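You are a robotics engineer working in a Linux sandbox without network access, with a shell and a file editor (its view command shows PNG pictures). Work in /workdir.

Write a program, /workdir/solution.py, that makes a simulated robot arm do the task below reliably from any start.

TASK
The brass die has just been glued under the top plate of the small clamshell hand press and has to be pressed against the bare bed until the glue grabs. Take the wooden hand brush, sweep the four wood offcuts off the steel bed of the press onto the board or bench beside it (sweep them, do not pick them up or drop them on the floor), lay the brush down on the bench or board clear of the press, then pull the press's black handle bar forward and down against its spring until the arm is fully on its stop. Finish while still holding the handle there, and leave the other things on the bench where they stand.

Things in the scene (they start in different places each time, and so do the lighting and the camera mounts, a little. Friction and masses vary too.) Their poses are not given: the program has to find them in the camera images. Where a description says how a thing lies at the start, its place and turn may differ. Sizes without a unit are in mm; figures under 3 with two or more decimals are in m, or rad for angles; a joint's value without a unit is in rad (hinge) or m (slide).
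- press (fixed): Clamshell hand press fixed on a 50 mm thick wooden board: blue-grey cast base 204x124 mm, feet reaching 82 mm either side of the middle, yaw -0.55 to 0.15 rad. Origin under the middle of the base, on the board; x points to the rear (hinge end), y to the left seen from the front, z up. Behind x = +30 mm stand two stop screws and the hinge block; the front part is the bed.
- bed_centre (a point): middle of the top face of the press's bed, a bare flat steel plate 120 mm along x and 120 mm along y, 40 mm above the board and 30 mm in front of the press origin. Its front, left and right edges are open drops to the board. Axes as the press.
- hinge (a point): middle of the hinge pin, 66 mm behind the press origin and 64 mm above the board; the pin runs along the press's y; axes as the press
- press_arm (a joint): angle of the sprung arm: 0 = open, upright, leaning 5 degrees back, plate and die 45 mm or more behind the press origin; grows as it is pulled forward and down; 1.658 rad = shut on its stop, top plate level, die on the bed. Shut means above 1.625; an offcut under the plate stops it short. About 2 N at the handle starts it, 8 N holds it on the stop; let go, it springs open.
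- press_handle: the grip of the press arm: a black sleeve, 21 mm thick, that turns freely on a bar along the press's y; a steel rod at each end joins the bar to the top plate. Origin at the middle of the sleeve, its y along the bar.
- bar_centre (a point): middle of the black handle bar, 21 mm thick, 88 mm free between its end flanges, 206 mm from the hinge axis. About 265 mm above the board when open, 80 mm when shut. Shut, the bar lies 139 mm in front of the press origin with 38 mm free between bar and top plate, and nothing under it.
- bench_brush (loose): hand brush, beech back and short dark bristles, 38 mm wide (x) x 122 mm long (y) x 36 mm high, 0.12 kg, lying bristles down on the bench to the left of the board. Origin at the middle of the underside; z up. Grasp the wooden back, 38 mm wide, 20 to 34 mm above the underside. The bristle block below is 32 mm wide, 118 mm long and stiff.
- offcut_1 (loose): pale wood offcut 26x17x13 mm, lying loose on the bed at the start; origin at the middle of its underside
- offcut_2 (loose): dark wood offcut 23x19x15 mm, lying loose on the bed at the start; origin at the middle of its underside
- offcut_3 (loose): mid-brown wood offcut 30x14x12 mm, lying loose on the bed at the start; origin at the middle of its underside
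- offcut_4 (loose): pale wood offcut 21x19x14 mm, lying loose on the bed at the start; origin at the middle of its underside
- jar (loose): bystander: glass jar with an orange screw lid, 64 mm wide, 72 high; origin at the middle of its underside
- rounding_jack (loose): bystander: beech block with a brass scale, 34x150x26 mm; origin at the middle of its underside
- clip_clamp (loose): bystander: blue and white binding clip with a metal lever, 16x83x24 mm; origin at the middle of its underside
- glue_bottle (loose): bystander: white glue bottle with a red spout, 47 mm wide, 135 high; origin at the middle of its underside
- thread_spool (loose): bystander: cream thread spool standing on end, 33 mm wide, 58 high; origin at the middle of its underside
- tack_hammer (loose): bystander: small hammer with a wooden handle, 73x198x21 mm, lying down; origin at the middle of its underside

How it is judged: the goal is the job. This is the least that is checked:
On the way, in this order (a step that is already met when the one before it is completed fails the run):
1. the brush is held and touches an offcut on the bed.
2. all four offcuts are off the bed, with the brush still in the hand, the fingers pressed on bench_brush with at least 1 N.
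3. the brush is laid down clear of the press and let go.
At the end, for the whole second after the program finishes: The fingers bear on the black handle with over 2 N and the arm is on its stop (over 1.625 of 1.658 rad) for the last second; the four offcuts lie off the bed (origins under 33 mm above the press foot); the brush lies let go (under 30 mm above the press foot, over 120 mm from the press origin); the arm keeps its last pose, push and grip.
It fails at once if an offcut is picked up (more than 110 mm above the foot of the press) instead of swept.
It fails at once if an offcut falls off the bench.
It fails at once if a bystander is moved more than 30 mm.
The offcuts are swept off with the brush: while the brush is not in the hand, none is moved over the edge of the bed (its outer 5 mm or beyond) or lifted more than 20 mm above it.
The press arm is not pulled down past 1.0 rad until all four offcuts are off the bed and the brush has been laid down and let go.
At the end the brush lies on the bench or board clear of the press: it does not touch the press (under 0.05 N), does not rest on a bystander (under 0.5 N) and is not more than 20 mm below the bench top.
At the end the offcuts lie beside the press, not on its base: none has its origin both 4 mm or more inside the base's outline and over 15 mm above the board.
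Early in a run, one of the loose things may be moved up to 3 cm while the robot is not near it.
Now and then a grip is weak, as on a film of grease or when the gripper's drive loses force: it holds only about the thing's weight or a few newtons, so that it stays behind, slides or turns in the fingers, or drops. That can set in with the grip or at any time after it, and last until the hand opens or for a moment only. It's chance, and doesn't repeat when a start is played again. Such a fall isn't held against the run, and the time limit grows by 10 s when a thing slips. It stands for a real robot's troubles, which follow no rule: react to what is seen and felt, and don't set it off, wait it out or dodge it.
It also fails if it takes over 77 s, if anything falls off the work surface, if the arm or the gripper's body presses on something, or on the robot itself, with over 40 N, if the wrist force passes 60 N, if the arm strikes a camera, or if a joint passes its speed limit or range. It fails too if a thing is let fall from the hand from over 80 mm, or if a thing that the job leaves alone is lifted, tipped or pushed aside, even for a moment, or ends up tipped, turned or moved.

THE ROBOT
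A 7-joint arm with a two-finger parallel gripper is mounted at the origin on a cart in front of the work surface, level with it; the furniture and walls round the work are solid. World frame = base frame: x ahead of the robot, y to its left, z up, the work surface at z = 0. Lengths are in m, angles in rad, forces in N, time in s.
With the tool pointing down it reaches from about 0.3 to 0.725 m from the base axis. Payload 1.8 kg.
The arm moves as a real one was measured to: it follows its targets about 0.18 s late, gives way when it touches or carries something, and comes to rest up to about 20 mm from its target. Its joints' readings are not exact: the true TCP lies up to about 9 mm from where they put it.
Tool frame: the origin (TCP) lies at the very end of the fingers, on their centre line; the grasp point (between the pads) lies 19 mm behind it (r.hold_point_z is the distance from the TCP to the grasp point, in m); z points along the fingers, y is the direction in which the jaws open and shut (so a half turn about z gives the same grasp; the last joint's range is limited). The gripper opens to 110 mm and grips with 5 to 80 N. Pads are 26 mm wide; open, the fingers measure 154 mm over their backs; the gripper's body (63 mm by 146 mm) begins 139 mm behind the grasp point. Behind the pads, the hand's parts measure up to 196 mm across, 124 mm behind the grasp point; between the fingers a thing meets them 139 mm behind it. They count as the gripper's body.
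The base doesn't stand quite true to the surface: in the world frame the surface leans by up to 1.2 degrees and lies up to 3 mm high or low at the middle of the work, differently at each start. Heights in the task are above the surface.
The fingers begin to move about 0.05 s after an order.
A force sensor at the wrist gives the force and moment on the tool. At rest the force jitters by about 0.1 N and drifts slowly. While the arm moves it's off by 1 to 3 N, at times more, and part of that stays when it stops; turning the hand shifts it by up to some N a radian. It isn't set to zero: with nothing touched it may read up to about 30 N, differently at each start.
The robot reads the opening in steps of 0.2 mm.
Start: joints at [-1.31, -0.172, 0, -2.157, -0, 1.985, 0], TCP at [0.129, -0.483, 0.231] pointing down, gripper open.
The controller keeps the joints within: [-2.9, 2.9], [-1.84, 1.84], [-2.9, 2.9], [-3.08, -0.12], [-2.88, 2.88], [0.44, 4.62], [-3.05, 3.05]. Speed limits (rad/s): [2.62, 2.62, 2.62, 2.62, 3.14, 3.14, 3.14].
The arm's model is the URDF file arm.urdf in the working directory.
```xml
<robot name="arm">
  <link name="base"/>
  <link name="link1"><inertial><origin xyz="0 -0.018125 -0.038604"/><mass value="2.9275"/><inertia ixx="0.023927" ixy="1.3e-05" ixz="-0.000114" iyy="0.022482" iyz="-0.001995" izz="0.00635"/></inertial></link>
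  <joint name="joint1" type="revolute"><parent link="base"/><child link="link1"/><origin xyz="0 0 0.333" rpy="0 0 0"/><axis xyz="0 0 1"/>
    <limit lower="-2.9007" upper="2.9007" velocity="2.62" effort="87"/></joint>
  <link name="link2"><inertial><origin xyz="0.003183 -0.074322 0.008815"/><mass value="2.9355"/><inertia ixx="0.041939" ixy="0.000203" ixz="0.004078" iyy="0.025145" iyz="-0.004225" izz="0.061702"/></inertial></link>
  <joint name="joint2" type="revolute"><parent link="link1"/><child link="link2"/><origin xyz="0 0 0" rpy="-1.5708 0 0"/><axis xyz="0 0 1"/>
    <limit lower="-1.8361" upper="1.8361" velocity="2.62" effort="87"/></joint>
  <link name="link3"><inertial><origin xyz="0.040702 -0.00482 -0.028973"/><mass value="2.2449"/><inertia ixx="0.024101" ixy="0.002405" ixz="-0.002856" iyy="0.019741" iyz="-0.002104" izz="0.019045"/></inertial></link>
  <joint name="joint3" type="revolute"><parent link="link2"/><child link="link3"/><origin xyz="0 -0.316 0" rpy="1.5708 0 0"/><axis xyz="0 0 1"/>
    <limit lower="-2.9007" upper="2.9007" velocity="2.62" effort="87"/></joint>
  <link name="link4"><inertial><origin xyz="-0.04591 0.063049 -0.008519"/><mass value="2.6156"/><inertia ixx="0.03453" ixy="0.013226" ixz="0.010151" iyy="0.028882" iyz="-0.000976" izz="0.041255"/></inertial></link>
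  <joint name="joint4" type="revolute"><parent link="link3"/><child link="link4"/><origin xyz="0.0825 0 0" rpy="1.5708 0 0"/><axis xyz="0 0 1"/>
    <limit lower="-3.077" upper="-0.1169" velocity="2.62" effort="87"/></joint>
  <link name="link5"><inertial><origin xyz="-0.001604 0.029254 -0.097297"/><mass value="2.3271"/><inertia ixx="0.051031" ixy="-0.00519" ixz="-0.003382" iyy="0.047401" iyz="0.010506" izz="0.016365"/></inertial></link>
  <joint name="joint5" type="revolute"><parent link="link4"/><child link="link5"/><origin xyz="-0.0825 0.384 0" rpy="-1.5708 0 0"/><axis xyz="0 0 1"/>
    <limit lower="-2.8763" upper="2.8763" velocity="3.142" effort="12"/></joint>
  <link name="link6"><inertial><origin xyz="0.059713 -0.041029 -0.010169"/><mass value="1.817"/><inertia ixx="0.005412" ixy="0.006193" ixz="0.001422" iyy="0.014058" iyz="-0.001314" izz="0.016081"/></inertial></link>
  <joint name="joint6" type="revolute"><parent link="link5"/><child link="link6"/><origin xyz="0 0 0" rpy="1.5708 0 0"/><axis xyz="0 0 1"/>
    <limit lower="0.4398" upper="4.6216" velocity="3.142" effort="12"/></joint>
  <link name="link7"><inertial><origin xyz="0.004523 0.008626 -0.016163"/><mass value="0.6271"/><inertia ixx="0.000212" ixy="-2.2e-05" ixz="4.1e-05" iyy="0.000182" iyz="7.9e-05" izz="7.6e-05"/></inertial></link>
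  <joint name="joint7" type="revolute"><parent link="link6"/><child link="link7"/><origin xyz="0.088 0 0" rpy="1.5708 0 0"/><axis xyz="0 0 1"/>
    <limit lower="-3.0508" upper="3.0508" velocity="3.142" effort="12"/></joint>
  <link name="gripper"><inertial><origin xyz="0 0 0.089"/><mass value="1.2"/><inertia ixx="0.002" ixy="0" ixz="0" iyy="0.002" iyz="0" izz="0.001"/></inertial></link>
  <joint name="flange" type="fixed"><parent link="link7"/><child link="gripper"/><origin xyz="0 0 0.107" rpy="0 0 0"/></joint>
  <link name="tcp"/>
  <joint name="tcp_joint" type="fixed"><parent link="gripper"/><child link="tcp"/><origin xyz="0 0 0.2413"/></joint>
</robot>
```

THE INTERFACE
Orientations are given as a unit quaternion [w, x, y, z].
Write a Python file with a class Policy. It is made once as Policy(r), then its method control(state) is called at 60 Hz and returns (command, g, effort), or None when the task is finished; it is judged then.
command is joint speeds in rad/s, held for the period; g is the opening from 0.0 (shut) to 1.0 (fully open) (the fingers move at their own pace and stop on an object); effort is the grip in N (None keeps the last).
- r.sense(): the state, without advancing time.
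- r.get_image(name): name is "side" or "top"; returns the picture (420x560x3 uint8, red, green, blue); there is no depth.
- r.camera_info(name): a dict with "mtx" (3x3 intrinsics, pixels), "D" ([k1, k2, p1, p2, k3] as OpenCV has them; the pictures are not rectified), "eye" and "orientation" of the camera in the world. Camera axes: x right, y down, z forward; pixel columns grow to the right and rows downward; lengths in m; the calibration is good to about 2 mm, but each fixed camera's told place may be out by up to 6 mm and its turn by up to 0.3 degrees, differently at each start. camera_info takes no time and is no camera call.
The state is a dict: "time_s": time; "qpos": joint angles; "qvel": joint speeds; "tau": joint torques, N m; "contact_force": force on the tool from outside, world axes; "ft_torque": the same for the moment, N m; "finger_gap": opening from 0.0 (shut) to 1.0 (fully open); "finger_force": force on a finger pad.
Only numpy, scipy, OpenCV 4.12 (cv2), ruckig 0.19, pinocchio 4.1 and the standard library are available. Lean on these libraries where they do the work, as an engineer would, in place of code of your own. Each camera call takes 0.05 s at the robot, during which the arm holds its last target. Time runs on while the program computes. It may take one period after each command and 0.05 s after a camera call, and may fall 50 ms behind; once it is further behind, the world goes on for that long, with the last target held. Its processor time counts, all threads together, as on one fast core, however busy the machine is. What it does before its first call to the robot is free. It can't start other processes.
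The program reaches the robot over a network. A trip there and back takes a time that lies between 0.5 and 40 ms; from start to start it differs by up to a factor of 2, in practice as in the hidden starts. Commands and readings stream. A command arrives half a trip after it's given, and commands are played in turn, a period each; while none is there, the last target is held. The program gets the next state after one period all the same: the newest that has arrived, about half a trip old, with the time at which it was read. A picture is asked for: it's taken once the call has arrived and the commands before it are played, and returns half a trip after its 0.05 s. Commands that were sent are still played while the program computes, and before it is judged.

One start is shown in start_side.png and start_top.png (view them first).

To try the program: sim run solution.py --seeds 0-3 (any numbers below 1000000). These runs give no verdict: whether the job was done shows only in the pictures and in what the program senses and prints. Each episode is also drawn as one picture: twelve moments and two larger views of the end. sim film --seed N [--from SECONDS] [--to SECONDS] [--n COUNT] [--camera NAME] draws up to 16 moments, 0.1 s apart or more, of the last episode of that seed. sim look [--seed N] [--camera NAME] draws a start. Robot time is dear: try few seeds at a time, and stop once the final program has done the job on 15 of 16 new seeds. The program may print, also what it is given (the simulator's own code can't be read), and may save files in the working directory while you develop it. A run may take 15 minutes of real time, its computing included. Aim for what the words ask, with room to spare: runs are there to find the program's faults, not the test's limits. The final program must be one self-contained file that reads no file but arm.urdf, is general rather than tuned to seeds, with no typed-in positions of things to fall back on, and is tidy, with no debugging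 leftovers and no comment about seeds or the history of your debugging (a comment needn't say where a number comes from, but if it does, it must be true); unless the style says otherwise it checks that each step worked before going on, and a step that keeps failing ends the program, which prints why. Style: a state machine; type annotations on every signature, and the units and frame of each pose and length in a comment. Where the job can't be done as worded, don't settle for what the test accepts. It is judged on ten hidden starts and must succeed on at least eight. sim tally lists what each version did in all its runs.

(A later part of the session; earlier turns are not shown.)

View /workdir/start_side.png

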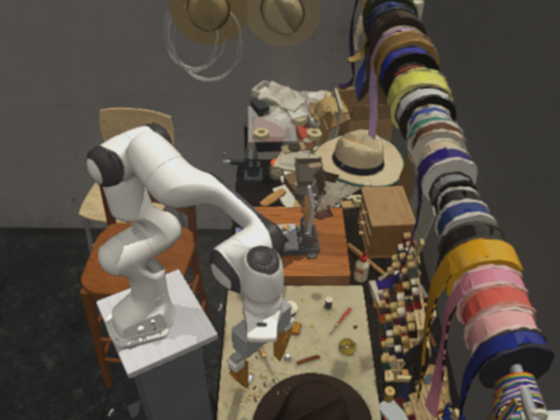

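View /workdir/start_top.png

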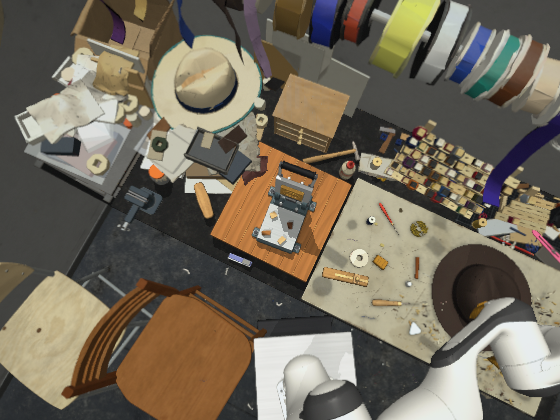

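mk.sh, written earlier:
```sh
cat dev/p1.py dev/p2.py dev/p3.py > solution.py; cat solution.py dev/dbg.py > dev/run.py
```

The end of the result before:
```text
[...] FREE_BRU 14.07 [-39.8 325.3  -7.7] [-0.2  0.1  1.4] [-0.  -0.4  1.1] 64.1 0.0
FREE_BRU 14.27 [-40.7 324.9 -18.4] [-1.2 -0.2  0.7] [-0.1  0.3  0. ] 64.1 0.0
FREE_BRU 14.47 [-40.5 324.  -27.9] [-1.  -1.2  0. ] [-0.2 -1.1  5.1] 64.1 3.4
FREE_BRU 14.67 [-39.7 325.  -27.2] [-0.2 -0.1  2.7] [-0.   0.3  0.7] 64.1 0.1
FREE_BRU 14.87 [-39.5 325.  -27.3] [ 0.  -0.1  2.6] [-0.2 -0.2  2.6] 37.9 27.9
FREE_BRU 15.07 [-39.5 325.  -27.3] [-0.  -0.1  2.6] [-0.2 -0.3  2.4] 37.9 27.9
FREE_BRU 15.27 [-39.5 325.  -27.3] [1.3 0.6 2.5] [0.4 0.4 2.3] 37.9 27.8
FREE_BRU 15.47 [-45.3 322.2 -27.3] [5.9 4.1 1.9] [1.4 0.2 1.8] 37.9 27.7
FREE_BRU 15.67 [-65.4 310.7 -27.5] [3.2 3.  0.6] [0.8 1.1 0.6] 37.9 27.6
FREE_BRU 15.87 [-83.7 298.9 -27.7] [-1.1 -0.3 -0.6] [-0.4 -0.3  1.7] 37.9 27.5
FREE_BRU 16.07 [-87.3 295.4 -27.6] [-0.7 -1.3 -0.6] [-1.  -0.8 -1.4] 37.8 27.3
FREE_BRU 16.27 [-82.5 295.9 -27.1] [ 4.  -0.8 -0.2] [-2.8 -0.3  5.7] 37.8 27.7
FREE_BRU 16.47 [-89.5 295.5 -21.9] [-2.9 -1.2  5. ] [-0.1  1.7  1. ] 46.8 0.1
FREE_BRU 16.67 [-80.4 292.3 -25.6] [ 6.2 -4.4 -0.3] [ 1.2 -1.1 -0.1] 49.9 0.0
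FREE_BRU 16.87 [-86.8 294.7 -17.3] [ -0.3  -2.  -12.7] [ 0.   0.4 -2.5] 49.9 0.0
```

```bash
cd /workdir && cat dev/mk.sh dev/go.sh && cat dev/p3.py
```

```bash
cd /workdir && cat dev/p2.py && sim tally
```

```bash
cd /workdir && cat dev/p1.py; cat dev/fin.py dev/dbg.py
```

```text
cat dev/p1.py dev/p2.py dev/p3.py > solution.py; cat solution.py dev/dbg.py > dev/run.py
p=$1; shift; rm -f dev/out_*; for s in "$@"; do echo $s; done | xargs -P4 -I{} sh -c "sim run $p --seeds {} > dev/out_{} 2>&1"; for s in "$@"; do cat dev/out_$s; done | grep -v -e '^1 run' -e printed: -e "drawn, pic" | sed 's/peaks (.*limit)//'
python3 dev/show.py last $(for s in "$@"; do grep -h key dev/out_$s | awk '{print $2}'; done)


# ------------------------------------------------------------------------------------ task

UP = np.array([0.0, 0.0, 1.0])
BRUSH_BACK = 0.033  # m above the brush's underside: the outline the top camera sees
GRASP_HEIGHT = 0.013  # m, TCP above the brush's underside: the finger ends pass over the offcuts
FINGER_THICKNESS = 0.022  # m, a finger as far up as the board's edge
TIP_HALF = (0.0075, 0.0055)  # m, tool frame: reach of the shut finger ends along x and y in a light touch
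FRONT_FOOT_X = (-0.090, -0.062)  # m, press frame: front and rear end of the front feet
CARRY_Z = 0.135  # m, world frame: TCP height at which the held brush clears the offcuts on the bed
LOOK_Z = 0.22  # m, world frame: TCP height for pictures and for travel with an empty hand
SWEEP_CLEARANCE = 0.003  # m, bristles above the bed
TURN_SPEED = 1.0  # rad/s, mean speed of the hand's turns
BRUSH_GRIP, HANDLE_GRIP = 60.0, 80.0  # N
SOUND_GRIP = 0.7  # least share of the ordered grip that the pads must feel
PINCH_TILT = 0.42  # rad: leaning this far, a finger's sloping back is about upright
HANDLE_TILT = 0.45  # rad: the hand leans towards the robot to reach the open handle
SPRING_FORCE = (2.0, 8.0)  # N at the handle, open and shut
HOLD_FORCE = 22.0  # N on the handle at the stop


class State(Enum):
    SURVEY = auto()
    FEEL_PRESS = auto()
    LOOK = auto()
    FREE_BRUSH = auto()
    GRASP_BRUSH = auto()
    GATHER = auto()
    SWEEP = auto()
    LAY_BRUSH = auto()
    RECOVER_BRUSH = auto()
    GRASP_HANDLE = auto()
    PULL = auto()
    HOLD = auto()
    RELEASE_HANDLE = auto()
    DONE = auto()


class GiveUp(Exception):
    """The job cannot be finished."""


class GripFailed(Exception):
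    """The held thing has slipped, or the grip has gone slack."""


type Steps[T] = Generator[Array, None, T]  # yields joint speeds (rad/s), one per period


def ease(share: float | Array) -> Array:
    """Minimum-jerk progress from 0 to 1."""
    share = np.clip(share, 0.0, 1.0)
    return share ** 3 * (10 - 15 * share + 6 * share ** 2)


def at_height(position: Array, height: float) -> Array:
    """A position (m, world frame) with another z (m)."""
    return np.r_[position[:2], height]


def azimuth(position: Array) -> float:
    """Heading (rad) of a position (m, world frame) from the robot's base."""
    return float(np.arctan2(position[1], position[0]))


def nearest_half_turn(yaw: float, reference: float) -> float:
    """Of yaw + k half turns, the one nearest the reference (rad)."""
    return reference + (yaw - reference + np.pi / 2) % np.pi - np.pi / 2


class Policy:
    """A state machine. Each state is a generator of joint speeds that returns the next state."""
    MAX_VISITS = 5  # per state; LOOK, the hub, gets twice as many

    # Found by SURVEY.
    first: Picture
    board: Board
    press: Frame
    side: float  # 1 to sweep to the left of the press, -1 to the right
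    # Mapped by FEEL_PRESS.
    bench: Bench
    # Kept up to date by LOOK.
    brush: Frame  # middle of the brush's back
    offcuts: Array  # m, press frame: points (x, y) covered by wood on the bed

    def __init__(self, r: Any) -> None:
        self.robot = r
        self.arm = Arm()
        self.sensed: dict[str, Any] = {}
        self.forces: deque[Array] = deque(maxlen=15)  # N, world frame, newest last
        self.opening, self.effort = JAW_SPAN, BRUSH_GRIP  # m, N
        self.held: tuple[float, float] | None = None  # least gap (m) and pad force (N) of a sound grip
        self.doubts = 0  # periods in a row that the grip has seemed unsound
        self.board_touch = np.zeros(3)  # m, world frame: TCP reading with the finger ends on the board
        self.camera_error = np.zeros(3)  # m, world frame: where a thing is felt, less where it is seen
        self.slope = np.zeros(3)  # rise of a level surface in the arm's readings, per m of x and y
        self.brush_hint = np.zeros(3)  # m, world frame: where to search for the brush
        self.rest: Pose | None = None  # finger ends on the bench where the brush is to be laid
        self.hang = GRASP_HEIGHT  # m, TCP above the underside of the held brush
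        self.laid = False
        self.blocked = False  # the fingers could not get down beside the brush where it lies
        self.lift = 0.0  # m, extra height of the strokes, raised when the brush catches
        self.press_angle = 0.0  # rad, where the hand is on the handle's arc
        self.force_zero = np.zeros(3)  # N, world frame: wrist reading before the handle is gripped
        self.steps = self.run()

    def control(self, state: dict[str, Any]) -> tuple[Array, float, float] | None:
        self.sensed = state
        self.forces.append(np.asarray(state["contact_force"]))
        command = next(self.steps, None)
        return None if command is None else (command, self.opening / JAW_SPAN, self.effort)

    def run(self) -> Steps[None]:
        handlers: dict[State, Callable[[], Steps[State]]] = {
            State.SURVEY: self.survey, State.FEEL_PRESS: self.feel_press, State.LOOK: self.look,
            State.FREE_BRUSH: self.free_brush, State.GRASP_BRUSH: self.grasp_brush, State.GATHER: self.gather,
            State.SWEEP: self.sweep, State.LAY_BRUSH: self.lay_brush, State.RECOVER_BRUSH: self.recover_brush,
            State.GRASP_HANDLE: self.grasp_handle, State.PULL: self.pull, State.HOLD: self.hold,
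            State.RELEASE_HANDLE: self.release_handle,
        }
        self.arm.start(np.asarray(self.sensed["qpos"]))
        visits = dict.fromkeys(State, 0)
        state = State.SURVEY
        while state is not State.DONE:
            visits[state] += 1
            try:
                if visits[state] > self.MAX_VISITS * (2 if state is State.LOOK else 1):
                    raise GiveUp("this step keeps having to be repeated")
                self.report(state.name)
                state = yield from handlers[state]()
            except GripFailed as trouble:
                self.report(str(trouble))
                state = State.RELEASE_HANDLE if state in (State.PULL, State.HOLD) else State.RECOVER_BRUSH
            except GiveUp as reason:
                self.report(f"giving up in {state.name}: {reason}")
                return
        self.report("done: the press is held shut")

    # ---- senses

    def report(self, text: str) -> None:
        print(f"{self.sensed['time_s']:5.1f} s  {text}")

    @property
    def tcp(self) -> Array:
        """Measured TCP position (m, world frame)."""
        return self.arm.placement(np.asarray(self.sensed["qpos"])).translation

    @property
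    def gap(self) -> float:
        """Jaw opening (m)."""
        return self.sensed["finger_gap"] * JAW_SPAN

    def force(self, periods: int = 3) -> Array:
        """Wrist force (N, world frame, not zeroed), averaged over the last periods."""
        return np.mean(list(self.forces)[-periods:], axis=0)

    def picture(self) -> Picture:
        picture = Picture(self.robot.get_image("top"), self.robot.camera_info("top"))
        picture.eye += self.camera_error
        return picture

    def on_press(self, local: Array | tuple[float, ...]) -> Array:
        """A point (m, press frame) in the world frame, its height corrected by what the fingers felt."""
        point = self.press.to_world(local)
        return point + UP * (self.board_touch[2] - BOARD_THICKNESS + self.slope @ (point - self.board_touch))

    # ---- motions

    def step(self, pose: Pose, firm: bool = True, push: Array | None = None) -> Steps[None]:
        """One period towards a pose, exerting a force push (N, world frame); stops if the grip has failed."""
        yield self.arm.follow(pose, np.asarray(self.sensed["qpos"]), firm, np.zeros(3) if push is None else push)
        if self.held is not None:
            least_gap, least_force = self.held
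            self.doubts = self.doubts + 1 if self.gap < least_gap or self.sensed["finger_force"] < least_force else 0
            if self.doubts >= 4:
                self.held = None
                raise GripFailed(f"grip failed: gap {self.gap * 1000:.1f} mm, pads {self.sensed['finger_force']:.1f} N")

    def wait(self, seconds: float) -> Steps[None]:
        for _ in range(round(seconds / DT)):
            yield from self.step(self.arm.pose)

    def settle(self, tolerance: float = 0.002) -> Steps[None]:
        """Wait, a second at most, until the TCP has stayed within a tolerance (m) of its goal."""
        calm = 0
        for _ in range(60):
            yield from self.step(self.arm.pose)
            calm = calm + 1 if np.linalg.norm(self.tcp - self.arm.pose.position) < tolerance else 0
            if calm >= 8:
                return

    def move(self, *poses: Pose, speed: float = 0.3) -> Steps[None]:
        """Pass through poses on straight legs with rounded corners; speed (m/s) is a long leg's mean.

        If the grip fails, the leg under way is finished first: a jolt would fling the thing out.
        """
        start = self.arm.pose.vector
        legs = np.diff([start] + [pose.vector for pose in poses], axis=0)
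        lengths = np.linalg.norm(legs[:, :3], axis=1)
        turning = np.abs(legs[:, 3:]).max(1) / TURN_SPEED
        gentle = np.sqrt(2.6 * lengths / speed)  # s: bounds the acceleration on short legs
        durations = np.maximum(np.max([lengths / speed, turning, gentle], axis=0), 0.3)
        overlaps = 0.3 * np.minimum(durations[:-1], durations[1:])
        begins = np.r_[0.0, np.cumsum(durations[:-1] - overlaps)]
        time, failure = 0.0, None
        while time < begins[-1] + durations[-1]:
            time += DT
            vector = start + ease((time - begins) / durations) @ legs
            try:
                yield from self.step(Pose(vector[:3], *vector[3:]))
            except GripFailed as trouble:
                failure, begun = trouble, begins < time
                legs, begins, durations = legs[begun], begins[begun], durations[begun]
        if failure is not None:
            raise failure

    def guarded(self, goal: Array, speed: float, limit: float = 5.0) -> Steps[bool]:
        """Go straight to a position (m, world frame) at a speed (m/s); True if stopped by a force over limit (N)."""
        start, zero = self.arm.pose, self.force(8)
        way = goal - start.position
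        cruise, ramp = np.linalg.norm(way) / speed, 0.25  # s
        trims = deque([self.arm.trim.copy()], maxlen=20)
        share = 0.0
        for time in np.arange(DT / 2, cruise + ramp + Arm.DELAY * DT, DT):
            share += (np.clip(time / ramp, 0, 1) - np.clip((time - cruise) / ramp, 0, 1)) * DT / cruise
            yield from self.step(start.shifted(way * min(share, 1.0)))
            trims.append(self.arm.trim.copy())
            if (zero - self.force()) @ way > limit * np.linalg.norm(way):
                self.arm.restart(self.tcp, trims[0])
                return True
        return False

    def touch_down(self, lowest: float) -> Steps[Array | None]:
        """Lower the hand until it bears on something: the TCP there (m, world frame), or None at z = lowest."""
        touched = yield from self.guarded(at_height(self.arm.pose.position, lowest), 0.05, limit=6.0)
        return self.tcp if touched else None

    def close_jaws(self, width: float, effort: float) -> Steps[bool]:
        """Grip with an effort (N); True, and the grip is watched, if a thing of about this width (m) is held."""
        for _ in range(3):
            self.opening, self.effort = 0.0, effort
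            gaps: deque[float] = deque(maxlen=15)
            for _ in range(90):
                yield from self.step(self.arm.pose, firm=False)
                gaps.append(self.gap)
                if len(gaps) == gaps.maxlen and np.ptp(gaps) < 0.0005:
                    break
            if abs(self.gap - width) > 0.010:
                return False
            if self.sensed["finger_force"] > SOUND_GRIP * effort:
                self.held, self.doubts = (self.gap - 0.005, SOUND_GRIP * effort), 0
                return True
            self.report(f"weak grip of {self.sensed['finger_force']:.1f} N: gripping again")
            yield from self.open_jaws(width + 0.016)
        return False

    def open_jaws(self, opening: float) -> Steps[None]:
        """Let go, opening to a width (m)."""
        self.held, self.opening = None, opening
        for _ in range(45):
            yield from self.step(self.arm.pose, firm=False)
            if self.gap > opening - 0.003:
                return

    # ---- states: finding things

    def survey(self) -> Steps[State]:
        """Find the board and the press, and pick the side of the bed to sweep towards."""
        yield from self.wait(0.05)
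        self.first = self.picture()
        board = find_board(self.first)
        press = None if board is None else find_press(self.first, board)
        if board is None or press is None:
            self.report("the press is not to be seen")
            return State.SURVEY
        self.board, self.press = board, press
        self.brush_hint = board.frame.to_world((-board.half[0] / 2, board.half[1] + 0.1, 0.0))
        brush = find_brush(self.first, self.first, board, at_height(self.brush_hint, BRUSH_BACK), BRUSH_WIDTH)
        if brush is None:
            self.report("the brush is not to be seen")
            return State.SURVEY
        self.brush, self.brush_hint = brush, brush.origin
        # To the right, away from the brush, unless the offcuts would have too little board to land on.
        right, left = (board.inset(press.to_world([(x, side * 0.115, 0) for x in (-0.075, 0.02)])).min()
                       for side in (-1, 1))
        self.side = 1.0 if right < 0.02 and left > right else -1.0
        return State.FEEL_PRESS

    def feel_press(self) -> Steps[State]:
        """Touch the board, a foot and the front of the base: camera and joints disagree by up to a centimetre."""
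        def at(x: float, y: float, z: float) -> Pose:
            """A pose in the press frame (m), y towards the side swept to."""
            return Pose(self.on_press((x, self.side * y, z)), self.press.yaw)

        self.opening, self.board_touch = 0.0, self.board.frame.origin
        # m, press frame: y clear of the feet, x of the front foot, x clear of the base
        outside, foot_x, front = FOOT_Y + 0.026, float(np.mean(FRONT_FOOT_X)), -BASE_HALF[0] - 0.032
        detour = [at(-0.08, 0.0, 0.13)] if self.side > 0 else []
        yield from self.move(*detour, at(-0.035, outside, 0.12), at(-0.035, outside, 0.022), speed=0.4)
        yield from self.settle(0.005)
< truncated lines 306-397 >
...ARRY_Z))
        yield from self.move(Pose(high, self.grasp_yaw(), tilt), Pose(spot, self.grasp_yaw(), tilt))
        yield from self.settle(0.003)

    def free_brush(self) -> Steps[State]:
        """The brush lies too close to something for an upright hand: pinch it leaning away and drag it out."""
        right, left = self.room_beside_brush()
        more_left = left - right  # m
        if self.brush_on_bench:
            more_left += np.diff(self.bench.openness(self.brush.to_world([(0, -0.045, 0), (0, 0.045, 0)])))[0]
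        away, opening = 1.0 if more_left > 0 else -1.0, BRUSH_WIDTH + 0.026  # sign along the brush's y; m
        tight_tip = BRUSH_WIDTH / 2 + np.clip(min(right, left) / 2, 0.006, 0.010)  # m from the brush's middle
        tilt = -away * PINCH_TILT * np.sign(np.cos(self.grasp_yaw() - self.brush.yaw))
        yield from self.hover_over_brush(away * (opening / 2 * np.cos(PINCH_TILT) - tight_tip), opening, tilt)
        yield from self.touch_down(self.brush.origin[2] - 0.016 + self.board_touch[2] - BOARD_THICKNESS)
        self.blocked = False
        if not (yield from self.close_jaws(BRUSH_WIDTH, BRUSH_GRIP / 2)):
            return (yield from self.leave_brush("the brush is not in the fingers"))
        self.held = None  # the brush stays on its support, and the next look shows where it got to
        sideways = away * heading(self.brush.yaw + np.pi / 2)
        shift = self.bench.way_into_open(self.brush) if self.brush_on_bench else np.zeros(3)
        shift = shift + max(0.0, 0.02 - shift @ sideways) * sideways
        dragged = self.arm.pose.shifted(shift + 0.003 * UP)
        yield from self.move(dragged, Pose(dragged.position, dragged.yaw), speed=0.15)
        return (yield from self.leave_brush("the brush has been dragged into the open"))

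    def grasp_brush(self) -> Steps[State]:
        """Straddle the brush, feel for what it lies on, rise to the height of its back and grip."""
        support = self.brush.origin[2] - BRUSH_BACK  # m, world frame
        right, left = np.clip((np.array(self.room_beside_brush()) - FINGER_THICKNESS) / 2, 0.004, 0.016)  # m of play
        yield from self.hover_over_brush((left - right) / 2, BRUSH_WIDTH + right + left)
        for _ in range(3):
            aim = self.arm.pose
            touch = yield from self.touch_down(support - 0.022)
            if touch is None or touch[2] > support + 0.021:
                self.blocked = True
                return (yield from self.leave_brush("the fingers did not get down beside the brush"))
            pushed_aside = at_height(touch - aim.position, 0.0)
            yield from self.move(Pose(touch + GRASP_HEIGHT * UP + 0.5 * pushed_aside, aim.yaw))
            yield from self.settle(0.0015)
            if np.linalg.norm(pushed_aside) < 0.0025:  # more means a finger's sloping back met an edge
                break
        if not (yield from self.close_jaws(BRUSH_WIDTH, BRUSH_GRIP)):
            return (yield from self.leave_brush("the brush is not in the fingers"))
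        self.hang, self.laid, self.lift = self.tcp[2] - touch[2], False, 0.0
        if self.brush_on_bench:  # clutter may overhang the brush, so it is slid into the open before it is lifted
            shift = self.bench.way_into_open(Frame(touch, aim.yaw))
            if self.rest is None:
                self.rest, self.slope = Pose(touch + shift, aim.yaw), self.slope_to(touch)
            if np.linalg.norm(shift) > 0.008:
                yield from self.move(self.arm.pose.shifted(shift + 0.005 * UP), speed=0.2)
        if not len(self.offcuts):
            return State.LAY_BRUSH
        return State.GATHER if self.offcuts[:, 0].min() < FRONT_FOOT_X[1] - 0.004 else State.SWEEP

    def leave_brush(self, reason: str) -> Steps[State]:
        self.report(reason)
        yield from self.open_jaws(max(self.opening, BRUSH_WIDTH + 0.012))
        now = self.arm.pose
        yield from self.move(Pose(at_height(now.position, self.brush.origin[2] + 0.08), now.yaw, now.tilt))
        return State.LOOK

    def slope_to(self, bench_touch: Array) -> Array:
        """Slope of the work (rise per m of world x and y), from the board to a touch (m, world frame) of the bench."""
        span = at_height(bench_touch - self.board_touch, 0.0)
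        rise = bench_touch[2] - (self.board_touch[2] - BOARD_THICKNESS)
        return np.clip(rise / np.linalg.norm(span), -0.03, 0.03) * span / np.linalg.norm(span)

    def brush_pose(self, x: float, y: float, above_bed: float, turn: float = 0.0) -> Pose:
        """The pose for the middle of the brush's underside (m, press frame), turned (rad) from the press's x."""
        return Pose(self.on_press((x, y, BED_Z + above_bed + self.hang)), self.press.yaw + turn)

    def carry(self, *poses: Pose) -> Steps[None]:
        """Lift the brush and take it through poses. Clutter stands by the board, so it crosses the bed's front."""
        now = self.arm.pose
        gate = self.brush_pose(BED_X - BED_HALF, BED_HALF, 0.03)
        route = [Pose(at_height(now.position, gate.position[2]), now.yaw), *poses]
        here, there = (self.press.to_local(pose.position) for pose in (now, poses[0]))
        if (here[1] > 0.12) != (there[1] > 0.12) and max(here[0], there[0]) > BED_X - BED_HALF:
            route.insert(1, Pose(gate.position, poses[0].yaw if here[1] > 0.12 else now.yaw))
        yield from self.move(*route, speed=0.28)

    def lower_brush(self, pose: Pose) -> Steps[float]:
        """Lower the brush to the start of a stroke; returns how far (m) above it something stopped it, else 0."""
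        yield from self.settle(0.003)
        if (yield from self.guarded(pose.position, 0.06)) and self.tcp[2] - pose.position[2] > 0.003:
            return self.tcp[2] - pose.position[2]
        yield from self.settle(0.0015)
        return 0.0

    def raise_strokes(self) -> bool:
        """Sweep a little higher after a catch. False after the second: the brush sits askew and needs a new grip."""
        first_catch, self.lift = self.lift == 0.0, 0.003
        return first_catch

    def gather(self) -> Steps[State]:
        """Push the offcuts back from the front of the bed. Falling on a foot, they would bounce off the bench."""
        y = float(np.clip(self.offcuts[:, 1].min() + self.offcuts[:, 1].max(), -0.01, 0.01)) / 2
        begin = self.offcuts[:, 0].min() - BRISTLE_WIDTH / 2 - 0.012  # m, press frame, as are y and end
        end = FRONT_FOOT_X[1] - BRISTLE_WIDTH / 2 + 0.002
        for _ in range(3):
            height = SWEEP_CLEARANCE + self.lift
            yield from self.carry(self.brush_pose(begin, y, 0.03, np.pi / 2))
            if (yield from self.lower_brush(self.brush_pose(begin, y, height, np.pi / 2))):
                self.report("the brush came down on something")
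                begin -= 0.008
            elif (yield from self.guarded(self.brush_pose(end, y, height, np.pi / 2).position, 0.05, limit=6.0)):
                self.report("the brush caught on the bed")
                if not self.raise_strokes():
                    break
            else:
                yield from self.move(self.brush_pose(end - 0.005, y, height + 0.003, np.pi / 2))
                self.offcuts[:, 0] = np.maximum(self.offcuts[:, 0], FRONT_FOOT_X[1])
                return State.SWEEP
        return State.LAY_BRUSH

    def sweep(self) -> Steps[State]:
        """One stroke across the bed, the brush's rear end just clear of the stop screws."""
        x = BED_X + BED_HALF - 0.003 - BRISTLE_LENGTH / 2  # m, press frame, as are begin and end (along y)
        side, margin = self.side, 0.010  # m, between the bristles and the first offcut
        for _ in range(4):
            height = SWEEP_CLEARANCE + self.lift
            begin = side * ((side * self.offcuts[:, 1]).min() - BRISTLE_WIDTH / 2 - margin)
            yield from self.carry(self.brush_pose(x, begin, 0.03))
            short = yield from self.lower_brush(self.brush_pose(x, begin, height))
            if short > 0.016:  # higher than any offcut
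                self.report("there is clutter over the start of the stroke")
                side, margin = (side, 0.003) if margin > 0.003 else (-side, 0.010)
            elif short:
                self.report("the brush came down on an offcut")
                margin += 0.008
            else:
                end = side * (BED_HALF - BRISTLE_WIDTH / 2 + 0.016)
                caught = yield from self.guarded(self.brush_pose(x, end, height).position, 0.11, limit=7.0)
                reached = side * self.press.to_local(self.tcp)[1]
                if not caught or reached > BED_HALF - BRISTLE_WIDTH / 2:
                    break
                self.report("the brush caught on the press")
                if reached > -BED_HALF - 0.005:  # past the bed's edge, so on a stop screw
                    x -= 0.005
                elif not self.raise_strokes():
                    break
        return State.LAY_BRUSH

    def lay_brush(self) -> Steps[State]:
        """Set the brush down on the open bench near where it was taken from, and let go once it bears."""
        assert self.rest is not None
        # Positions in m, world frame.
        rest, yaw = self.rest.position, nearest_half_turn(self.rest.yaw, self.press.yaw + np.pi / 4)
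        over, low = Pose(at_height(rest, CARRY_Z - 0.015), yaw), Pose(rest + (self.hang + 0.035) * UP, yaw)
        if np.linalg.norm((self.arm.pose.position - rest)[:2]) > 0.03:
            yield from self.carry(over, low)
        else:
            yield from self.move(low)
        yield from self.settle(0.005)
        touch = yield from self.touch_down(rest[2] - 0.01)
        if touch is None:
            raise GiveUp("no bench under the brush")
        yield from self.open_jaws(BRUSH_WIDTH + 0.018)
        self.laid = touch[2] < rest[2] + self.hang + 0.02
        self.brush, self.brush_hint = Frame(touch, yaw), touch
        yield from self.move(over)
        return State.LOOK

    def recover_brush(self) -> Steps[State]:
        """After a slip: set the brush down for a fresh grip if it is still between the fingers, else go and find it."""
        self.brush_hint = self.tcp
        yield from self.wait(0.3)
        if self.gap > BRUSH_WIDTH / 2:
            self.held, self.doubts = (BRUSH_WIDTH / 2, 0.0), 0
            return State.LAY_BRUSH
        yield from self.move(Pose(at_height(self.arm.pose.position, LOOK_Z - 0.04), self.arm.pose.yaw))
        return State.LOOK

    # ---- states: the handle

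    def handle_pose(self, angle: float, standoff: float = 0.0) -> Pose:
        """The pose that holds the bar at a press angle (rad), or stands off from it (m) along the fingers."""
        bar = HINGE + pin.rpy.rpyToMatrix(0.0, SHUT_ANGLE - angle, 0.0) @ (BAR_SHUT - HINGE)
        tilt = -HANDLE_TILT * (1 - float(ease(angle / SHUT_ANGLE)))
        pose = Pose(self.on_press(bar), self.press.yaw + np.pi / 2, tilt)
        return pose.shifted((self.robot.hold_point_z - 0.003 - standoff) * pose.rotation[:, 2])

    def pull_direction(self, angle: float) -> Array:
        """The way (unit vector, world frame) the bar moves as the press shuts, at a press angle (rad)."""
        radial = pin.rpy.rpyToMatrix(0.0, SHUT_ANGLE - angle, 0.0) @ (BAR_SHUT - HINGE)
        return rot_z(self.press.yaw) @ np.cross(radial, (0, 1, 0)) / np.linalg.norm(radial)

    def swing(self, angle: float, seconds: float, spring_share: float) -> Steps[None]:
        """Lead the bar along its arc to a press angle (rad), giving way to it and bearing a share of its spring."""
        start = self.press_angle
        for share in np.arange(DT, seconds + DT, DT) / seconds:
            self.press_angle = start + (angle - start) * float(ease(share))
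            spring = np.interp(self.press_angle, (0, SHUT_ANGLE), SPRING_FORCE)
            push = spring_share * spring * self.pull_direction(self.press_angle)
            yield from self.step(self.handle_pose(self.press_angle), firm=False, push=push)

    def grasp_handle(self) -> Steps[State]:
        """Come down on the raised bar with a finger before it and a finger behind it, and grip."""
        self.opening, self.press_angle = 0.064, 0.0
        ready, grasp = self.handle_pose(0.0, standoff=0.05), self.handle_pose(0.015)
        route = [ready]
        if np.linalg.norm(self.tcp - ready.position) > 0.03:
            route.insert(0, Pose(self.on_press((0.0, 0.04, 0.33)), ready.yaw, ready.tilt))
        yield from self.move(*route, speed=0.35)
        yield from self.settle(0.004)
        blocked = yield from self.guarded(grasp.position, 0.06, limit=6.0)
        if blocked and np.linalg.norm(self.tcp - grasp.position) > 0.008:
            self.report("the fingers did not get round the handle")
        else:
            yield from self.settle(0.003)
            self.force_zero = self.force(8)
            if (yield from self.close_jaws(BAR_THICKNESS, HANDLE_GRIP)):
                return State.PULL
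        yield from self.open_jaws(0.064)
        yield from self.move(ready)
        return State.GRASP_HANDLE

    def pull(self) -> Steps[State]:
        """Swing the handle forward and down."""
        yield from self.swing(SHUT_ANGLE, 3.8, spring_share=1.0)
        return State.HOLD

    def hold(self) -> Steps[State]:
        """Lean on the handle. On the stop it stands still, at the right height, under far more than the spring."""
        pose, direction = self.handle_pose(SHUT_ANGLE), self.pull_direction(SHUT_ANGLE)
        push = SPRING_FORCE[1]
        depths: deque[float] = deque(maxlen=45)  # m past the shut position while bearing hard
        for _ in range(round(4.0 / DT)):
            yield from self.step(pose, firm=False, push=push * direction)
            load = (self.force_zero - self.force()) @ direction
            push += DT * np.clip(3.0 * (HOLD_FORCE - load), -25, 25)
            depth = (self.tcp - pose.position) @ direction
            if depth > 0.024:
                raise GripFailed("the handle slides in the fingers")
            depths.append(depth)
            if load < 0.75 * HOLD_FORCE:
                depths.clear()
            elif len(depths) == depths.maxlen and np.ptp(depths) < 0.001 and depth > -0.012:
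                return State.DONE
        self.report("the press arm does not come to rest on its stop")
        return State.RELEASE_HANDLE

    def release_handle(self) -> Steps[State]:
        """Guide the handle back up between loosened fingers, ready for a fresh grip."""
        caged = self.gap > BAR_THICKNESS / 2
        self.held = None
        if caged:
            self.opening = BAR_THICKNESS + 0.008
            yield from self.swing(0.0, 0.8 + 1.3 * self.press_angle, spring_share=0.0)
            yield from self.open_jaws(0.064)
            yield from self.move(self.handle_pose(0.0, standoff=0.05))
        else:
            yield from self.move(self.handle_pose(self.press_angle, standoff=0.08))
        return State.GRASP_HANDLE
```

```text


# ------------------------------------------------------------------------------------- arm

@dataclass
class Pose:
    """A tool pose: the TCP (m, world frame), and the turn (rad) of a tool that points down.

    yaw is the heading of the tool's x; tilt then turns the tool about that axis.
    """
    position: Array
    yaw: float
    tilt: float = 0.0

    @property
    def rotation(self) -> Array:
        return pin.rpy.rpyToMatrix(np.pi + self.tilt, 0.0, self.yaw)

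    @property
    def vector(self) -> Array:
        """Position (m, world frame), yaw and tilt (rad) in one array, for interpolation."""
        return np.r_[self.position, self.yaw, self.tilt]

    def shifted(self, offset: Array) -> Pose:
        """The same pose moved by an offset (m, world frame)."""
        return Pose(self.position + offset, self.yaw, self.tilt)


class Arm:
    """Kinematics, and a servo that makes the soft, lagging arm follow a stream of tool poses.

    The arm acts as springs and dampers between its joints and their targets, so the servo asks
    for a torque by setting the targets ahead. Springs, dampers, friction and delay are rounded
    from a fit to logged motion.
    """
    JOINT_SPRING = np.diag([37.0, 30, 48, 25, 34, 25, 10])  # N m/rad
    JOINT_DAMPER = np.diag([4.0, 6, 5, 5, 3, 2, 1])  # N m s/rad
    FLANGE_SPRING = np.diag([400.0, 400, 400, 15, 15, 15])  # N/m, N m/rad
    FLANGE_DAMPER = np.diag([37.0, 37, 37, 2, 2, 2])  # N s/m, N m s/rad
    FRICTION = np.array([0.8, 1.3, 0.7, 0.6, 0.8, 0.75, 0.3])  # N m
    DELAY = 6  # periods from a command to the reading that shows it
    MOVING = [0, 1, 3, 4, 5, 6]  # the third joint is kept still
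    MAX_SPEED = 2.2  # rad/s
    GAIN, INTEGRAL_GAIN = 0.6, 1.8  # shares of the arm's own stiffness; the second per s

    def __init__(self) -> None:
        self.model = pin.buildModelFromUrdf("arm.urdf")
        self.data = self.model.createData()
        self.tcp, self.flange = self.model.getFrameId("tcp"), self.model.getFrameId("gripper")

    def start(self, joints: Array) -> None:
        """Take over the arm at rest at these joint angles (rad)."""
        self.target = joints.copy()  # rad, the sum of the commands sent
        self.wanted = deque([joints.copy()] * self.DELAY, maxlen=self.DELAY)  # rad, newest last
        self.speed = np.zeros(7)  # rad/s, wanted
        self.trim = np.zeros(7)  # N m, integral term
        placement = self.placement(joints)
        self.pose = Pose(placement.translation, float(pin.rpy.matrixToRpy(placement.rotation)[2]))

    def restart(self, position: Array, trim: Array) -> None:
        """Stop wanting to be anywhere but at this TCP position (m, world frame), with an earlier trim (N m)."""
        self.pose = Pose(position, self.pose.yaw, self.pose.tilt)
        self.wanted.extend([self.solve(self.pose, self.wanted[-1])] * self.DELAY)
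        self.speed, self.trim = np.zeros(7), trim.copy()

    def placement(self, joints: Array) -> pin.SE3:
        """The tool frame in the world frame."""
        pin.forwardKinematics(self.model, self.data, joints)
        return pin.updateFramePlacement(self.model, self.data, self.tcp).copy()

    def jacobian(self, joints: Array, frame: int) -> Array:
        return pin.computeFrameJacobian(self.model, self.data, joints, frame, pin.LOCAL_WORLD_ALIGNED)

    def solve(self, pose: Pose, joints: Array) -> Array:
        """Joint angles (rad) for a pose, starting from nearby ones."""
        joints, rotation = joints.copy(), pose.rotation
        for _ in range(3):
            now = self.placement(joints)
            error = np.r_[pose.position - now.translation, pin.log3(rotation @ now.rotation.T)]
            jacobian = self.jacobian(joints, self.tcp)[:, self.MOVING]
            joints[self.MOVING] += np.linalg.solve(jacobian.T @ jacobian + 2e-4 * np.eye(6), jacobian.T @ error)
            joints = np.clip(joints, self.model.lowerPositionLimit + 0.06, self.model.upperPositionLimit - 0.06)
        return joints

    def follow(self, pose: Pose, joints: Array, firm: bool, push: Array) -> Array:
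        """Joint speeds (rad/s) for one period towards a pose, given the measured joint angles.

        Firm, the position error is worked off; otherwise the arm is left to give way.
        push is a force (N, world frame) to exert at the TCP.
        """
        wanted = self.solve(pose, self.wanted[-1])
        error = self.wanted[0] - joints if firm else np.zeros(7)
        change = 0.5 * ((wanted - self.wanted[-1]) / DT - self.speed)
        self.speed = self.speed + change
        self.wanted.append(wanted)
        self.pose = pose
        flange = self.jacobian(wanted, self.flange)
        spring = self.JOINT_SPRING + flange.T @ self.FLANGE_SPRING @ flange
        damper = self.JOINT_DAMPER + flange.T @ self.FLANGE_DAMPER @ flange
        self.trim += self.INTEGRAL_GAIN * DT * spring @ np.clip(error, -0.02, 0.02)
        torque = (self.trim + self.GAIN * spring @ error + damper @ self.speed
                  + pin.crba(self.model, self.data, wanted) @ np.clip(change / DT, -6, 6)
                  + 0.8 * self.FRICTION * np.tanh((self.speed + 2.0 * error) / 0.015)
                  + self.jacobian(wanted, self.tcp)[:3].T @ push)
        goal = np.clip(wanted + np.linalg.solve(spring, torque),
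                       self.model.lowerPositionLimit + 0.02, self.model.upperPositionLimit - 0.02)
        command = (goal - self.target) / DT
        command /= max(1.0, np.abs(command).max() / self.MAX_SPEED)
        self.target += command * DT
        return command
versions 1-1: 2 runs
version 2, dev/cap.py: 16 runs, on seeds 0-15; peak wrist force 0 N, highest fall 0 mm, largest shift of a thing to be left alone 0 mm
version 3, dev/run.py: 1 runs, on seeds 0; peak wrist force 16 N, highest fall 0 mm, largest shift of a thing to be left alone 0 mm
version 4, dev/run.py: 1 runs, on seeds 0; peak wrist force 22 N, highest fall 10 mm, largest shift of a thing to be left alone 0 mm
version 5, dev/run.py: 4 runs, on seeds 4-5,11,14; peak wrist force 24 N, highest fall 636 mm, largest shift of a thing to be left alone 0 mm
version 6, dev/run.py: 4 runs, on seeds 1,4-5,11; peak wrist force 23 N, highest fall 14 mm, largest shift of a thing to be left alone 0 mm
version 7, dev/run_inj.py: 4 runs, on seeds 0,2,4,11; peak wrist force 22 N, highest fall 53 mm, largest shift of a thing to be left alone 0 mm
version 8, dev/run_inj.py: 2 runs, on seeds 4,11; peak wrist force 23 N, highest fall 31 mm, largest shift of a thing to be left alone 0 mm
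version 9, dev/run_inj.py: 1 runs, on seeds 11; peak wrist force 22 N, highest fall 17 mm, largest shift of a thing to be left alone 0 mm
version 10, dev/run.py: 6 runs, on seeds 100-105; peak wrist force 23 N, highest fall 18 mm, largest shift of a thing to be left alone 0 mm
version 11, solution.py: 8 runs, on seeds 200-207; peak wrist force 26 N, highest fall 17 mm, largest shift of a thing to be left alone 0 mm
version 12, dev/run.py: 2 runs, on seeds 203-204; peak wrist force 24 N, highest fall 14 mm, largest shift of a thing to be left alone 0 mm
version 13, dev/run.py: 3 runs, on seeds 4,203-204; peak wrist force 23 N, highest fall 17 mm, largest shift of a thing to be left alone 0 mm
The program as it stands hasn't run.
```

```text
"""Sweep the offcuts off the bed of the hand press, lay the brush down and shut the press.

Units are m, rad, s and N throughout. Frames:
  world  the robot's base frame; the bench top is near z = 0.
  press  origin on the board under the middle of the base; x to the rear, y to the left, z up.
  tool   origin (TCP) at the finger ends; z along the fingers, y along the jaw travel.
"""
from __future__ import annotations

from collections import deque
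from dataclasses import dataclass
from enum import Enum, auto
from typing import Any, Callable, Generator

import cv2
import numpy as np
import pinocchio as pin
from scipy.ndimage import binary_closing, binary_opening, distance_transform_edt, map_coordinates
from scipy.optimize import minimize
from scipy.spatial.transform import Rotation

cv2.setNumThreads(1)

Array = np.ndarray
DT = 1 / 60  # s, control period

# Sizes from the task description (m).
BOARD_THICKNESS = 0.050
BED_X, BED_Z, BED_HALF = -0.030, 0.040, 0.060  # press frame: middle of the bed's top; half its side
BASE_HALF, FOOT_Y = (0.102, 0.062), 0.082  # press frame: half sides of the base; reach of its feet
HINGE = np.array([0.066, 0.0, 0.064])  # press frame
BAR_SHUT = np.array([-0.139, 0.0, 0.080])  # press frame
BAR_THICKNESS = 0.021
BRUSH_WIDTH, BRUSH_LENGTH, BACK_THICKNESS = 0.038, 0.122, 0.016
BRISTLE_WIDTH, BRISTLE_LENGTH = 0.032, 0.118
JAW_SPAN = 0.110
PRESS_YAW = -0.2  # rad, world frame: middle of the range of yaws
SHUT_ANGLE = 1.658  # rad


def rot_z(angle: float) -> Array:
    """Rotation matrix for a turn about z (rad)."""
    return pin.rpy.rpyToMatrix(0.0, 0.0, angle)


def heading(angle: float) -> Array:
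    """Horizontal unit vector at an angle (rad) from x."""
    return np.array([np.cos(angle), np.sin(angle), 0.0])


@dataclass
class Frame:
    """An upright frame: origin (m) and yaw (rad) in the world frame."""
    origin: Array
    yaw: float

    def to_world(self, local: Array | tuple[float, ...]) -> Array:
        """Points (m) of this frame in the world frame."""
        return self.origin + np.asarray(local) @ rot_z(self.yaw).T

    def to_local(self, world: Array) -> Array:
        """Points (m) of the world frame in this frame."""
        return (world - self.origin) @ rot_z(self.yaw)


# ---------------------------------------------------------------------------------- vision

class Picture:
    """A camera picture with its calibration."""

    def __init__(self, rgb: Array, info: dict[str, Any]) -> None:
        w, x, y, z = info["orientation"]
        self.rgb = rgb
        self.rotation = Rotation.from_quat([x, y, z, w]).as_matrix()  # camera to world
        self.eye = np.array(info["eye"])  # m, world frame
        self.mtx = np.asarray(info["mtx"])
        self.radial = np.asarray(info["D"])[[4, 1, 0]]

    def project(self, points: Array) -> Array:
        """Pixel (column, row) of points (m, world frame)."""
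        local = (points - self.eye) @ self.rotation
        xy = local[..., :2] / local[..., 2:]
        r2 = xy[..., :1] ** 2 + xy[..., 1:] ** 2
        return xy * (1 + r2 * np.polyval(self.radial, r2)) * np.diag(self.mtx)[:2] + self.mtx[:2, 2]

    def along_ray(self, points: Array, height: float) -> Array:
        """Where the lines of sight through points (m, world frame) cross a height (m)."""
        return self.eye + (points - self.eye) * (height - self.eye[2]) / (points[..., 2:] - self.eye[2])


class Plan:
    """A picture resampled on a level rectangle: rows run along the frame's x, columns along its y."""

    def __init__(self, picture: Picture, frame: Frame, half_x: float, half_y: float, cell: float) -> None:
        """The rectangle is centred on the frame; its half sides and the cell size are in m."""
        self.frame, self.cell = frame, cell
        self.middle = np.round(np.array([half_x, half_y]) / cell)  # cells
        # Each cell's position (m): x and y in the rectangle's frame, and in the world frame.
        self.local = (np.stack(np.indices((2 * self.middle + 1).astype(int)), -1) - self.middle) * cell
        self.world = frame.to_world(np.dstack([self.local, np.zeros(self.local.shape[:2])]))
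        self.rgb = cv2.remap(picture.rgb, picture.project(self.world).astype(np.float32), None, cv2.INTER_LINEAR)
        hsv = cv2.cvtColor(self.rgb.astype(np.float32), cv2.COLOR_RGB2HSV)
        self.hue, self.saturation, self.value = cv2.split(hsv)  # degrees, 0..1, 0..255

    def point(self, row: float, column: float) -> Array:
        """Position (m, world frame) of a cell."""
        return self.frame.to_world((*((np.array([row, column]) - self.middle) * self.cell), 0.0))

    def sample(self, layer: Array, points: Array) -> Array:
        """Values of a layer at points (m, world frame)."""
        cells = self.frame.to_local(points)[..., :2] / self.cell + self.middle
        return map_coordinates(layer, np.moveaxis(cells, -1, 0), order=1, mode="nearest")

    def best_rectangle(self, mask: Array, allowed: Array, length: float, width: float,
                       yaws: Array) -> tuple[Frame, float]:
        """The rectangle (m) that the mask fills best and overflows least, and its score (1 = perfect).

        Its middle is an allowed cell and its length lies at one of the yaws (rad, world frame).
        """
        rim = 0.012  # m
        reach = int(np.hypot(length / 2 + rim, width / 2 + rim) / self.cell) + 1
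        offsets = np.moveaxis(np.mgrid[-reach:reach + 1, -reach:reach + 1], 0, -1) * self.cell
        best = (self.frame, -np.inf)
        for yaw in yaws:
            beyond = (np.abs(offsets @ rot_z(yaw - self.frame.yaw)[:2, :2]) - (length / 2, width / 2)).max(-1)
            inside, around = beyond < 0, (beyond >= 0) & (beyond < rim)
            kernel = (inside / inside.sum() - around / around.sum()).astype(np.float32)
            score = np.where(allowed, cv2.filter2D(mask.astype(np.float32), -1, kernel), -1.0)
            cell = np.unravel_index(score.argmax(), score.shape)
            if score[cell] > best[1]:
                best = (Frame(self.point(*cell), float(yaw)), float(score[cell]))
        return best

    def fit_edges(self, layer: Array, start: Frame, edge: Array, outward: Array) -> Frame:
        """Shift and turn an outline until the layer falls most steeply across it.

        edge holds the outline's points (m) and outward their unit normals, both in the outline's frame.
        """
        step = 0.003 * outward  # m, about a pixel of the top camera

        def moved(change: Array) -> Frame:
            return Frame(start.to_world((change[0], change[1], 0.0)), start.yaw + change[2] / 0.06)

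        def cost(change: Array) -> float:
            inner, outer = self.sample(layer, moved(change).to_world(np.stack([edge - step, edge + step])))
            return float(np.mean(outer - inner))

        simplex = np.vstack([np.zeros(3), 0.002 * np.eye(3)])
        options = {"initial_simplex": simplex, "xatol": 1e-4, "fatol": np.inf}
        return moved(minimize(cost, np.zeros(3), method="Nelder-Mead", options=options).x)


def rectangle_outline(length: float, width: float) -> tuple[Array, Array]:
    """Points (m) along the sides of a centred rectangle, corners left out, and their outward normals."""
    half = np.array([length, width, 0.0]) / 2
    points, normals = [], []
    for normal in ((1, 0, 0), (-1, 0, 0), (0, 1, 0), (0, -1, 0)):
        along = np.cross(normal, (0, 0, 1))
        for share in np.linspace(-0.85, 0.85, max(3, int(np.abs(along) @ half / 0.002))):
            points.append((normal + share * along) * half)
            normals.append(normal)
    return np.array(points), np.array(normals, float)


@dataclass
class Board:
    """The board: the middle of its top face (y to its left), and its half sides (m) along x and y."""
    frame: Frame
    half: Array

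    def inset(self, points: Array) -> Array:
        """How far (m) points (m, world frame) lie inside the outline; negative outside."""
        margin = self.half - np.abs(self.frame.to_local(points)[..., :2])
        return np.where(margin.min(-1) > 0, margin.min(-1), -np.linalg.norm(np.minimum(margin, 0), axis=-1))


def find_board(top: Picture) -> Board | None:
    """The board is the largest patch of saturated orange in the arm's reach."""
    plan = Plan(top, Frame(np.array([0.55, 0.0, BOARD_THICKNESS]), 0.0), 0.28, 0.6, 0.003)
    warm = (plan.hue > 18) & (plan.hue < 42) & (plan.value > 70)
    strong = warm & (plan.saturation > 0.52)
    if not strong.any():
        return None
    orange = warm & (plan.saturation > 0.9 * np.median(plan.saturation[strong]))
    orange = binary_opening(binary_closing(orange, np.ones((2, 2))), np.ones((3, 3))).astype(np.uint8)
    count, labels, stats, _ = cv2.connectedComponentsWithStats(orange, connectivity=4)
    if count < 2:
        return None
    cells = np.argwhere(labels == 1 + stats[1:, cv2.CC_STAT_AREA].argmax())
    middle, sides, degrees = cv2.minAreaRect(cells.astype(np.float32))
    half = (np.array(sides) + 0.5) * plan.cell / 2
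    quarters = round((np.radians(degrees) - PRESS_YAW) / (np.pi / 2))
    frame = Frame(plan.point(*middle), np.radians(degrees) - quarters * np.pi / 2)
    return Board(frame, np.roll(half, quarters)) if half.min() > FOOT_Y else None


def find_press(top: Picture, board: Board) -> Frame | None:
    """The press frame, from the bed: a bright, colourless square on the board."""
    reach = board.half.max() + 0.08
    plan = Plan(top, Frame(board.frame.to_world((0, 0, BED_Z)), 0.0), reach, reach, 0.0025)
    on_board = board.inset(plan.world) > 0.03
    whiteness = plan.rgb.min(-1)
    steel = np.clip((whiteness / np.percentile(whiteness[on_board], 95) - 0.45) / 0.3, 0, 1)
    yaws = PRESS_YAW + np.arange(-0.7, 0.7, 0.05)  # nearly the quarter turn a square can tell apart
    bed, score = plan.best_rectangle(steel, on_board, 2 * BED_HALF, 2 * BED_HALF, yaws)
    if score < 0.35:
        return None
    plan = Plan(top, bed, 0.08, 0.08, 0.001)
    whiteness = plan.rgb.min(-1).astype(np.float32)
    bed = plan.fit_edges(whiteness, bed, *rectangle_outline(2 * BED_HALF, 2 * BED_HALF))
    return Frame(bed.to_world((-BED_X, 0, -BED_Z)), bed.yaw)


def find_offcuts(top: Picture, press: Frame) -> Array:
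    """Points (x, y in m, press frame) covered by wood on the bed, or on the base just before or behind it."""
    middle = Frame(press.to_world((BED_X, 0, BED_Z + 0.002)), press.yaw)
    plan = Plan(top, middle, BED_HALF + 0.006, BED_HALF - 0.004, 0.002)  # the board beside the bed is left out
    wood = (plan.saturation > np.percentile(plan.saturation, 30) + 0.13) & ((plan.hue < 70) | (plan.hue > 340))
    return plan.local[binary_opening(wood, np.ones((3, 3)))] + (BED_X, 0)


def find_brush(top: Picture, first: Picture, board: Board, around: Array, width: float) -> Frame | None:
    """The middle of the brush's back, x along its length, near a point (m, world frame) and at its height.

    width (m) is that of the wood seen from above. Except to the left of the board there is other
    wood of much the same colour, so there only what has changed since the first picture counts.
    """
    reach = 0.16  # m
    half = reach + BRUSH_LENGTH / 2 + 0.02
    plan, before = (Plan(picture, Frame(around, 0.0), half, half, 0.003) for picture in (top, first))
    seen_on_board = board.frame.to_local(top.along_ray(plan.world, BOARD_THICKNESS))
    changed = cv2.blur(np.abs(plan.saturation - before.saturation), (3, 3)) > 0.045
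    beech = (plan.hue > 24) & (plan.hue < 58) & (plan.saturation > 0.33) & (plan.value > 65)
    beech &= changed | (seen_on_board[..., 1] > board.half[1] + 0.004)
    allowed = np.linalg.norm(plan.local, axis=-1) < reach
    brush, score = plan.best_rectangle(beech, allowed, BRUSH_LENGTH, width, np.arange(0, np.pi, np.pi / 24))
    if score < 0.6:
        return None
    near = np.abs(brush.to_local(plan.world))[..., :2] < (BRUSH_LENGTH / 2 + 0.006, width / 2 + 0.006)
    points = plan.world[beech & near.all(-1)]
    axis = np.linalg.eigh(np.cov(points[:, :2].T))[1][:, 1]
    return Frame(points.mean(0), float(np.arctan2(axis[1], axis[0])))


class Bench:
    """The bench to the left of the board, and how far each place on it is from anything but its bare top."""

    def __init__(self, top: Picture, board: Board, brush: Frame) -> None:
        self.board = board
        self.plan = plan = Plan(top, Frame(np.r_[brush.origin[:2], 0.02], 0.0), 0.2, 0.2, 0.0025)
        on_brush = np.abs(brush.to_local(top.along_ray(plan.world, brush.origin[2])))[..., :2] < (
            BRUSH_LENGTH / 2 + 0.010, BRUSH_WIDTH / 2 + 0.008)
        beside = (board.inset(top.along_ray(plan.world, BOARD_THICKNESS)) < -0.008) & ~on_brush.all(-1)
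        blueness = plan.rgb[..., 2].astype(float) - plan.rgb[..., 0]
        nearby = beside & (np.linalg.norm(plan.local, axis=-1) < 0.08)
        bare = nearby & (plan.value <= np.median(plan.value[nearby]))
        odd = (plan.value > np.median(plan.value[bare]) + 40) | (blueness > np.median(blueness[bare]) + 11)
        clutter = binary_opening(odd & beside, np.ones((3, 3)))
        self.distances = (distance_transform_edt(~clutter) - distance_transform_edt(clutter)) * plan.cell  # m

    def clearance(self, points: Array) -> Array:
        """Distance (m) of points (m, world frame) from clutter, flat paper included; negative within it."""
        return self.plan.sample(self.distances, points)

    def openness(self, points: Array) -> Array:
        """Distance (m) of points (m, world frame) from clutter or the board, whichever is nearer."""
        return np.minimum(self.clearance(points), -self.board.inset(points))

    def way_into_open(self, brush: Frame) -> Array:
        """The shortest shift (m, world frame) that leaves room round the brush for itself and the fingers."""
        fingers = [(x, side * (BRUSH_WIDTH / 2 + 0.025), 0) for x in (-0.014, 0.014) for side in (-1, 1)]
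        outline = brush.to_world(np.vstack([rectangle_outline(BRUSH_LENGTH, BRUSH_WIDTH)[0][::2], fingers]))
        shifts = np.mgrid[-0.07:0.071:0.005, -0.07:0.071:0.005, 0:1].reshape(3, -1).T
        # The bench ends a little in front of the board: the brush is not to be moved nearer than this to its edge.
        foremost = self.board.frame.to_local(outline)[:, 0].min()
        allowed = min(0.0, -self.board.half[0] - 0.02 - foremost)
        shifts = shifts[shifts @ heading(self.board.frame.yaw) >= allowed - 1e-6]
        crowding = np.maximum(0.022 - self.openness(outline + shifts[:, None]), 0).max(1)
        return shifts[np.argmin(3 * crowding + np.linalg.norm(shifts, axis=1))]
import sys;sys.path.insert(0,'.');sys.path.insert(0,'dev')
from solution import *
from u import grid
import pickle
L=[]
for k in sys.argv[1:]:
    d=pickle.load(open(f'dev/log_{k}.pkl','rb'));P=Frame(*d['press']);F=Frame(P.to_world((-.04,.06*d['sd'],.012)),P.yaw)
    for x in (d['ims'][-2][2:],d['side']):
        o=Plan(Picture(*x),F,.1,.11,.00045).rgb[::-1,::-1,::-1];o=(255*(o/255)**.75).astype('u1').copy();cv2.putText(o,k,(5,20),0,.6,(0,160,0),2);L.append(o)
cv2.imwrite('dev/b.png',grid(L,4))

import pickle,os
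_P=Policy
class Policy(_P):
    def __init__(s,r):
        super().__init__(r);s.log=[];s.ims=[];s.tag='';s.key='%05d'%int(r.camera_info('top')['eye'][0]*1e5);print('key',s.key)
    def report(s,t):
        if t.isupper(): s.tag=t
        if not t.isupper() or t in('LOOK','SWEEP','PULL'): super().report(t)
    def picture(s):
        p=super().picture();s.ims.append((s.tag,s.sensed['time_s'],p.rgb,dict(s.robot.camera_info('top'),eye=p.eye)));return p
    def lay_brush(s):
        if os.path.exists('dev/SIDE'):
            yield from s.wait(.2);s.extra=(s.robot.get_image('side'),s.robot.camera_info('side'),s.tcp)
        return (yield from super().lay_brush())
    def control(s,st):
        c=super().control(st)
        s.log.append(dict(st,tag=s.tag,tcp=s.tcp,ref=s.arm.placement(s.arm.wanted[0]).translation))
        if c is None:
            side=(s.robot.get_image('side'),s.robot.camera_info('side'));s.picture()
            pickle.dump(dict(extra=getattr(s,'extra',None),log=s.log,ims=s.ims,side=side,press=(s.press.origin,s.press.yaw),touch=s.board_touch,slope=s.slope,hang=s.hang,sd=s.side,fz=s.force_zero),open(f'dev/log_{s.key}.pkl','wb'))
            R=rot_z(s.press.yaw);print('err',(s.camera_error@R*1e3).round(1),'cam',((np.array([.56,.041,.05])-s.board.frame.origin+s.camera_error)@R*1e3).round(1),'press',s.board.frame.to_local(s.press.origin).round(3),'%.2f'%s.press.yaw);print('side',s.side,'touch',s.board_touch.round(4),'slope',s.slope.round(4),'hang %.4f'%s.hang,'depth',(s.tcp-s.handle_pose(SHUT_ANGLE).position).round(4),'F',(s.force()-s.force_zero).round(1),'gap %.4f'%s.gap,st['finger_force'])
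        return c
```

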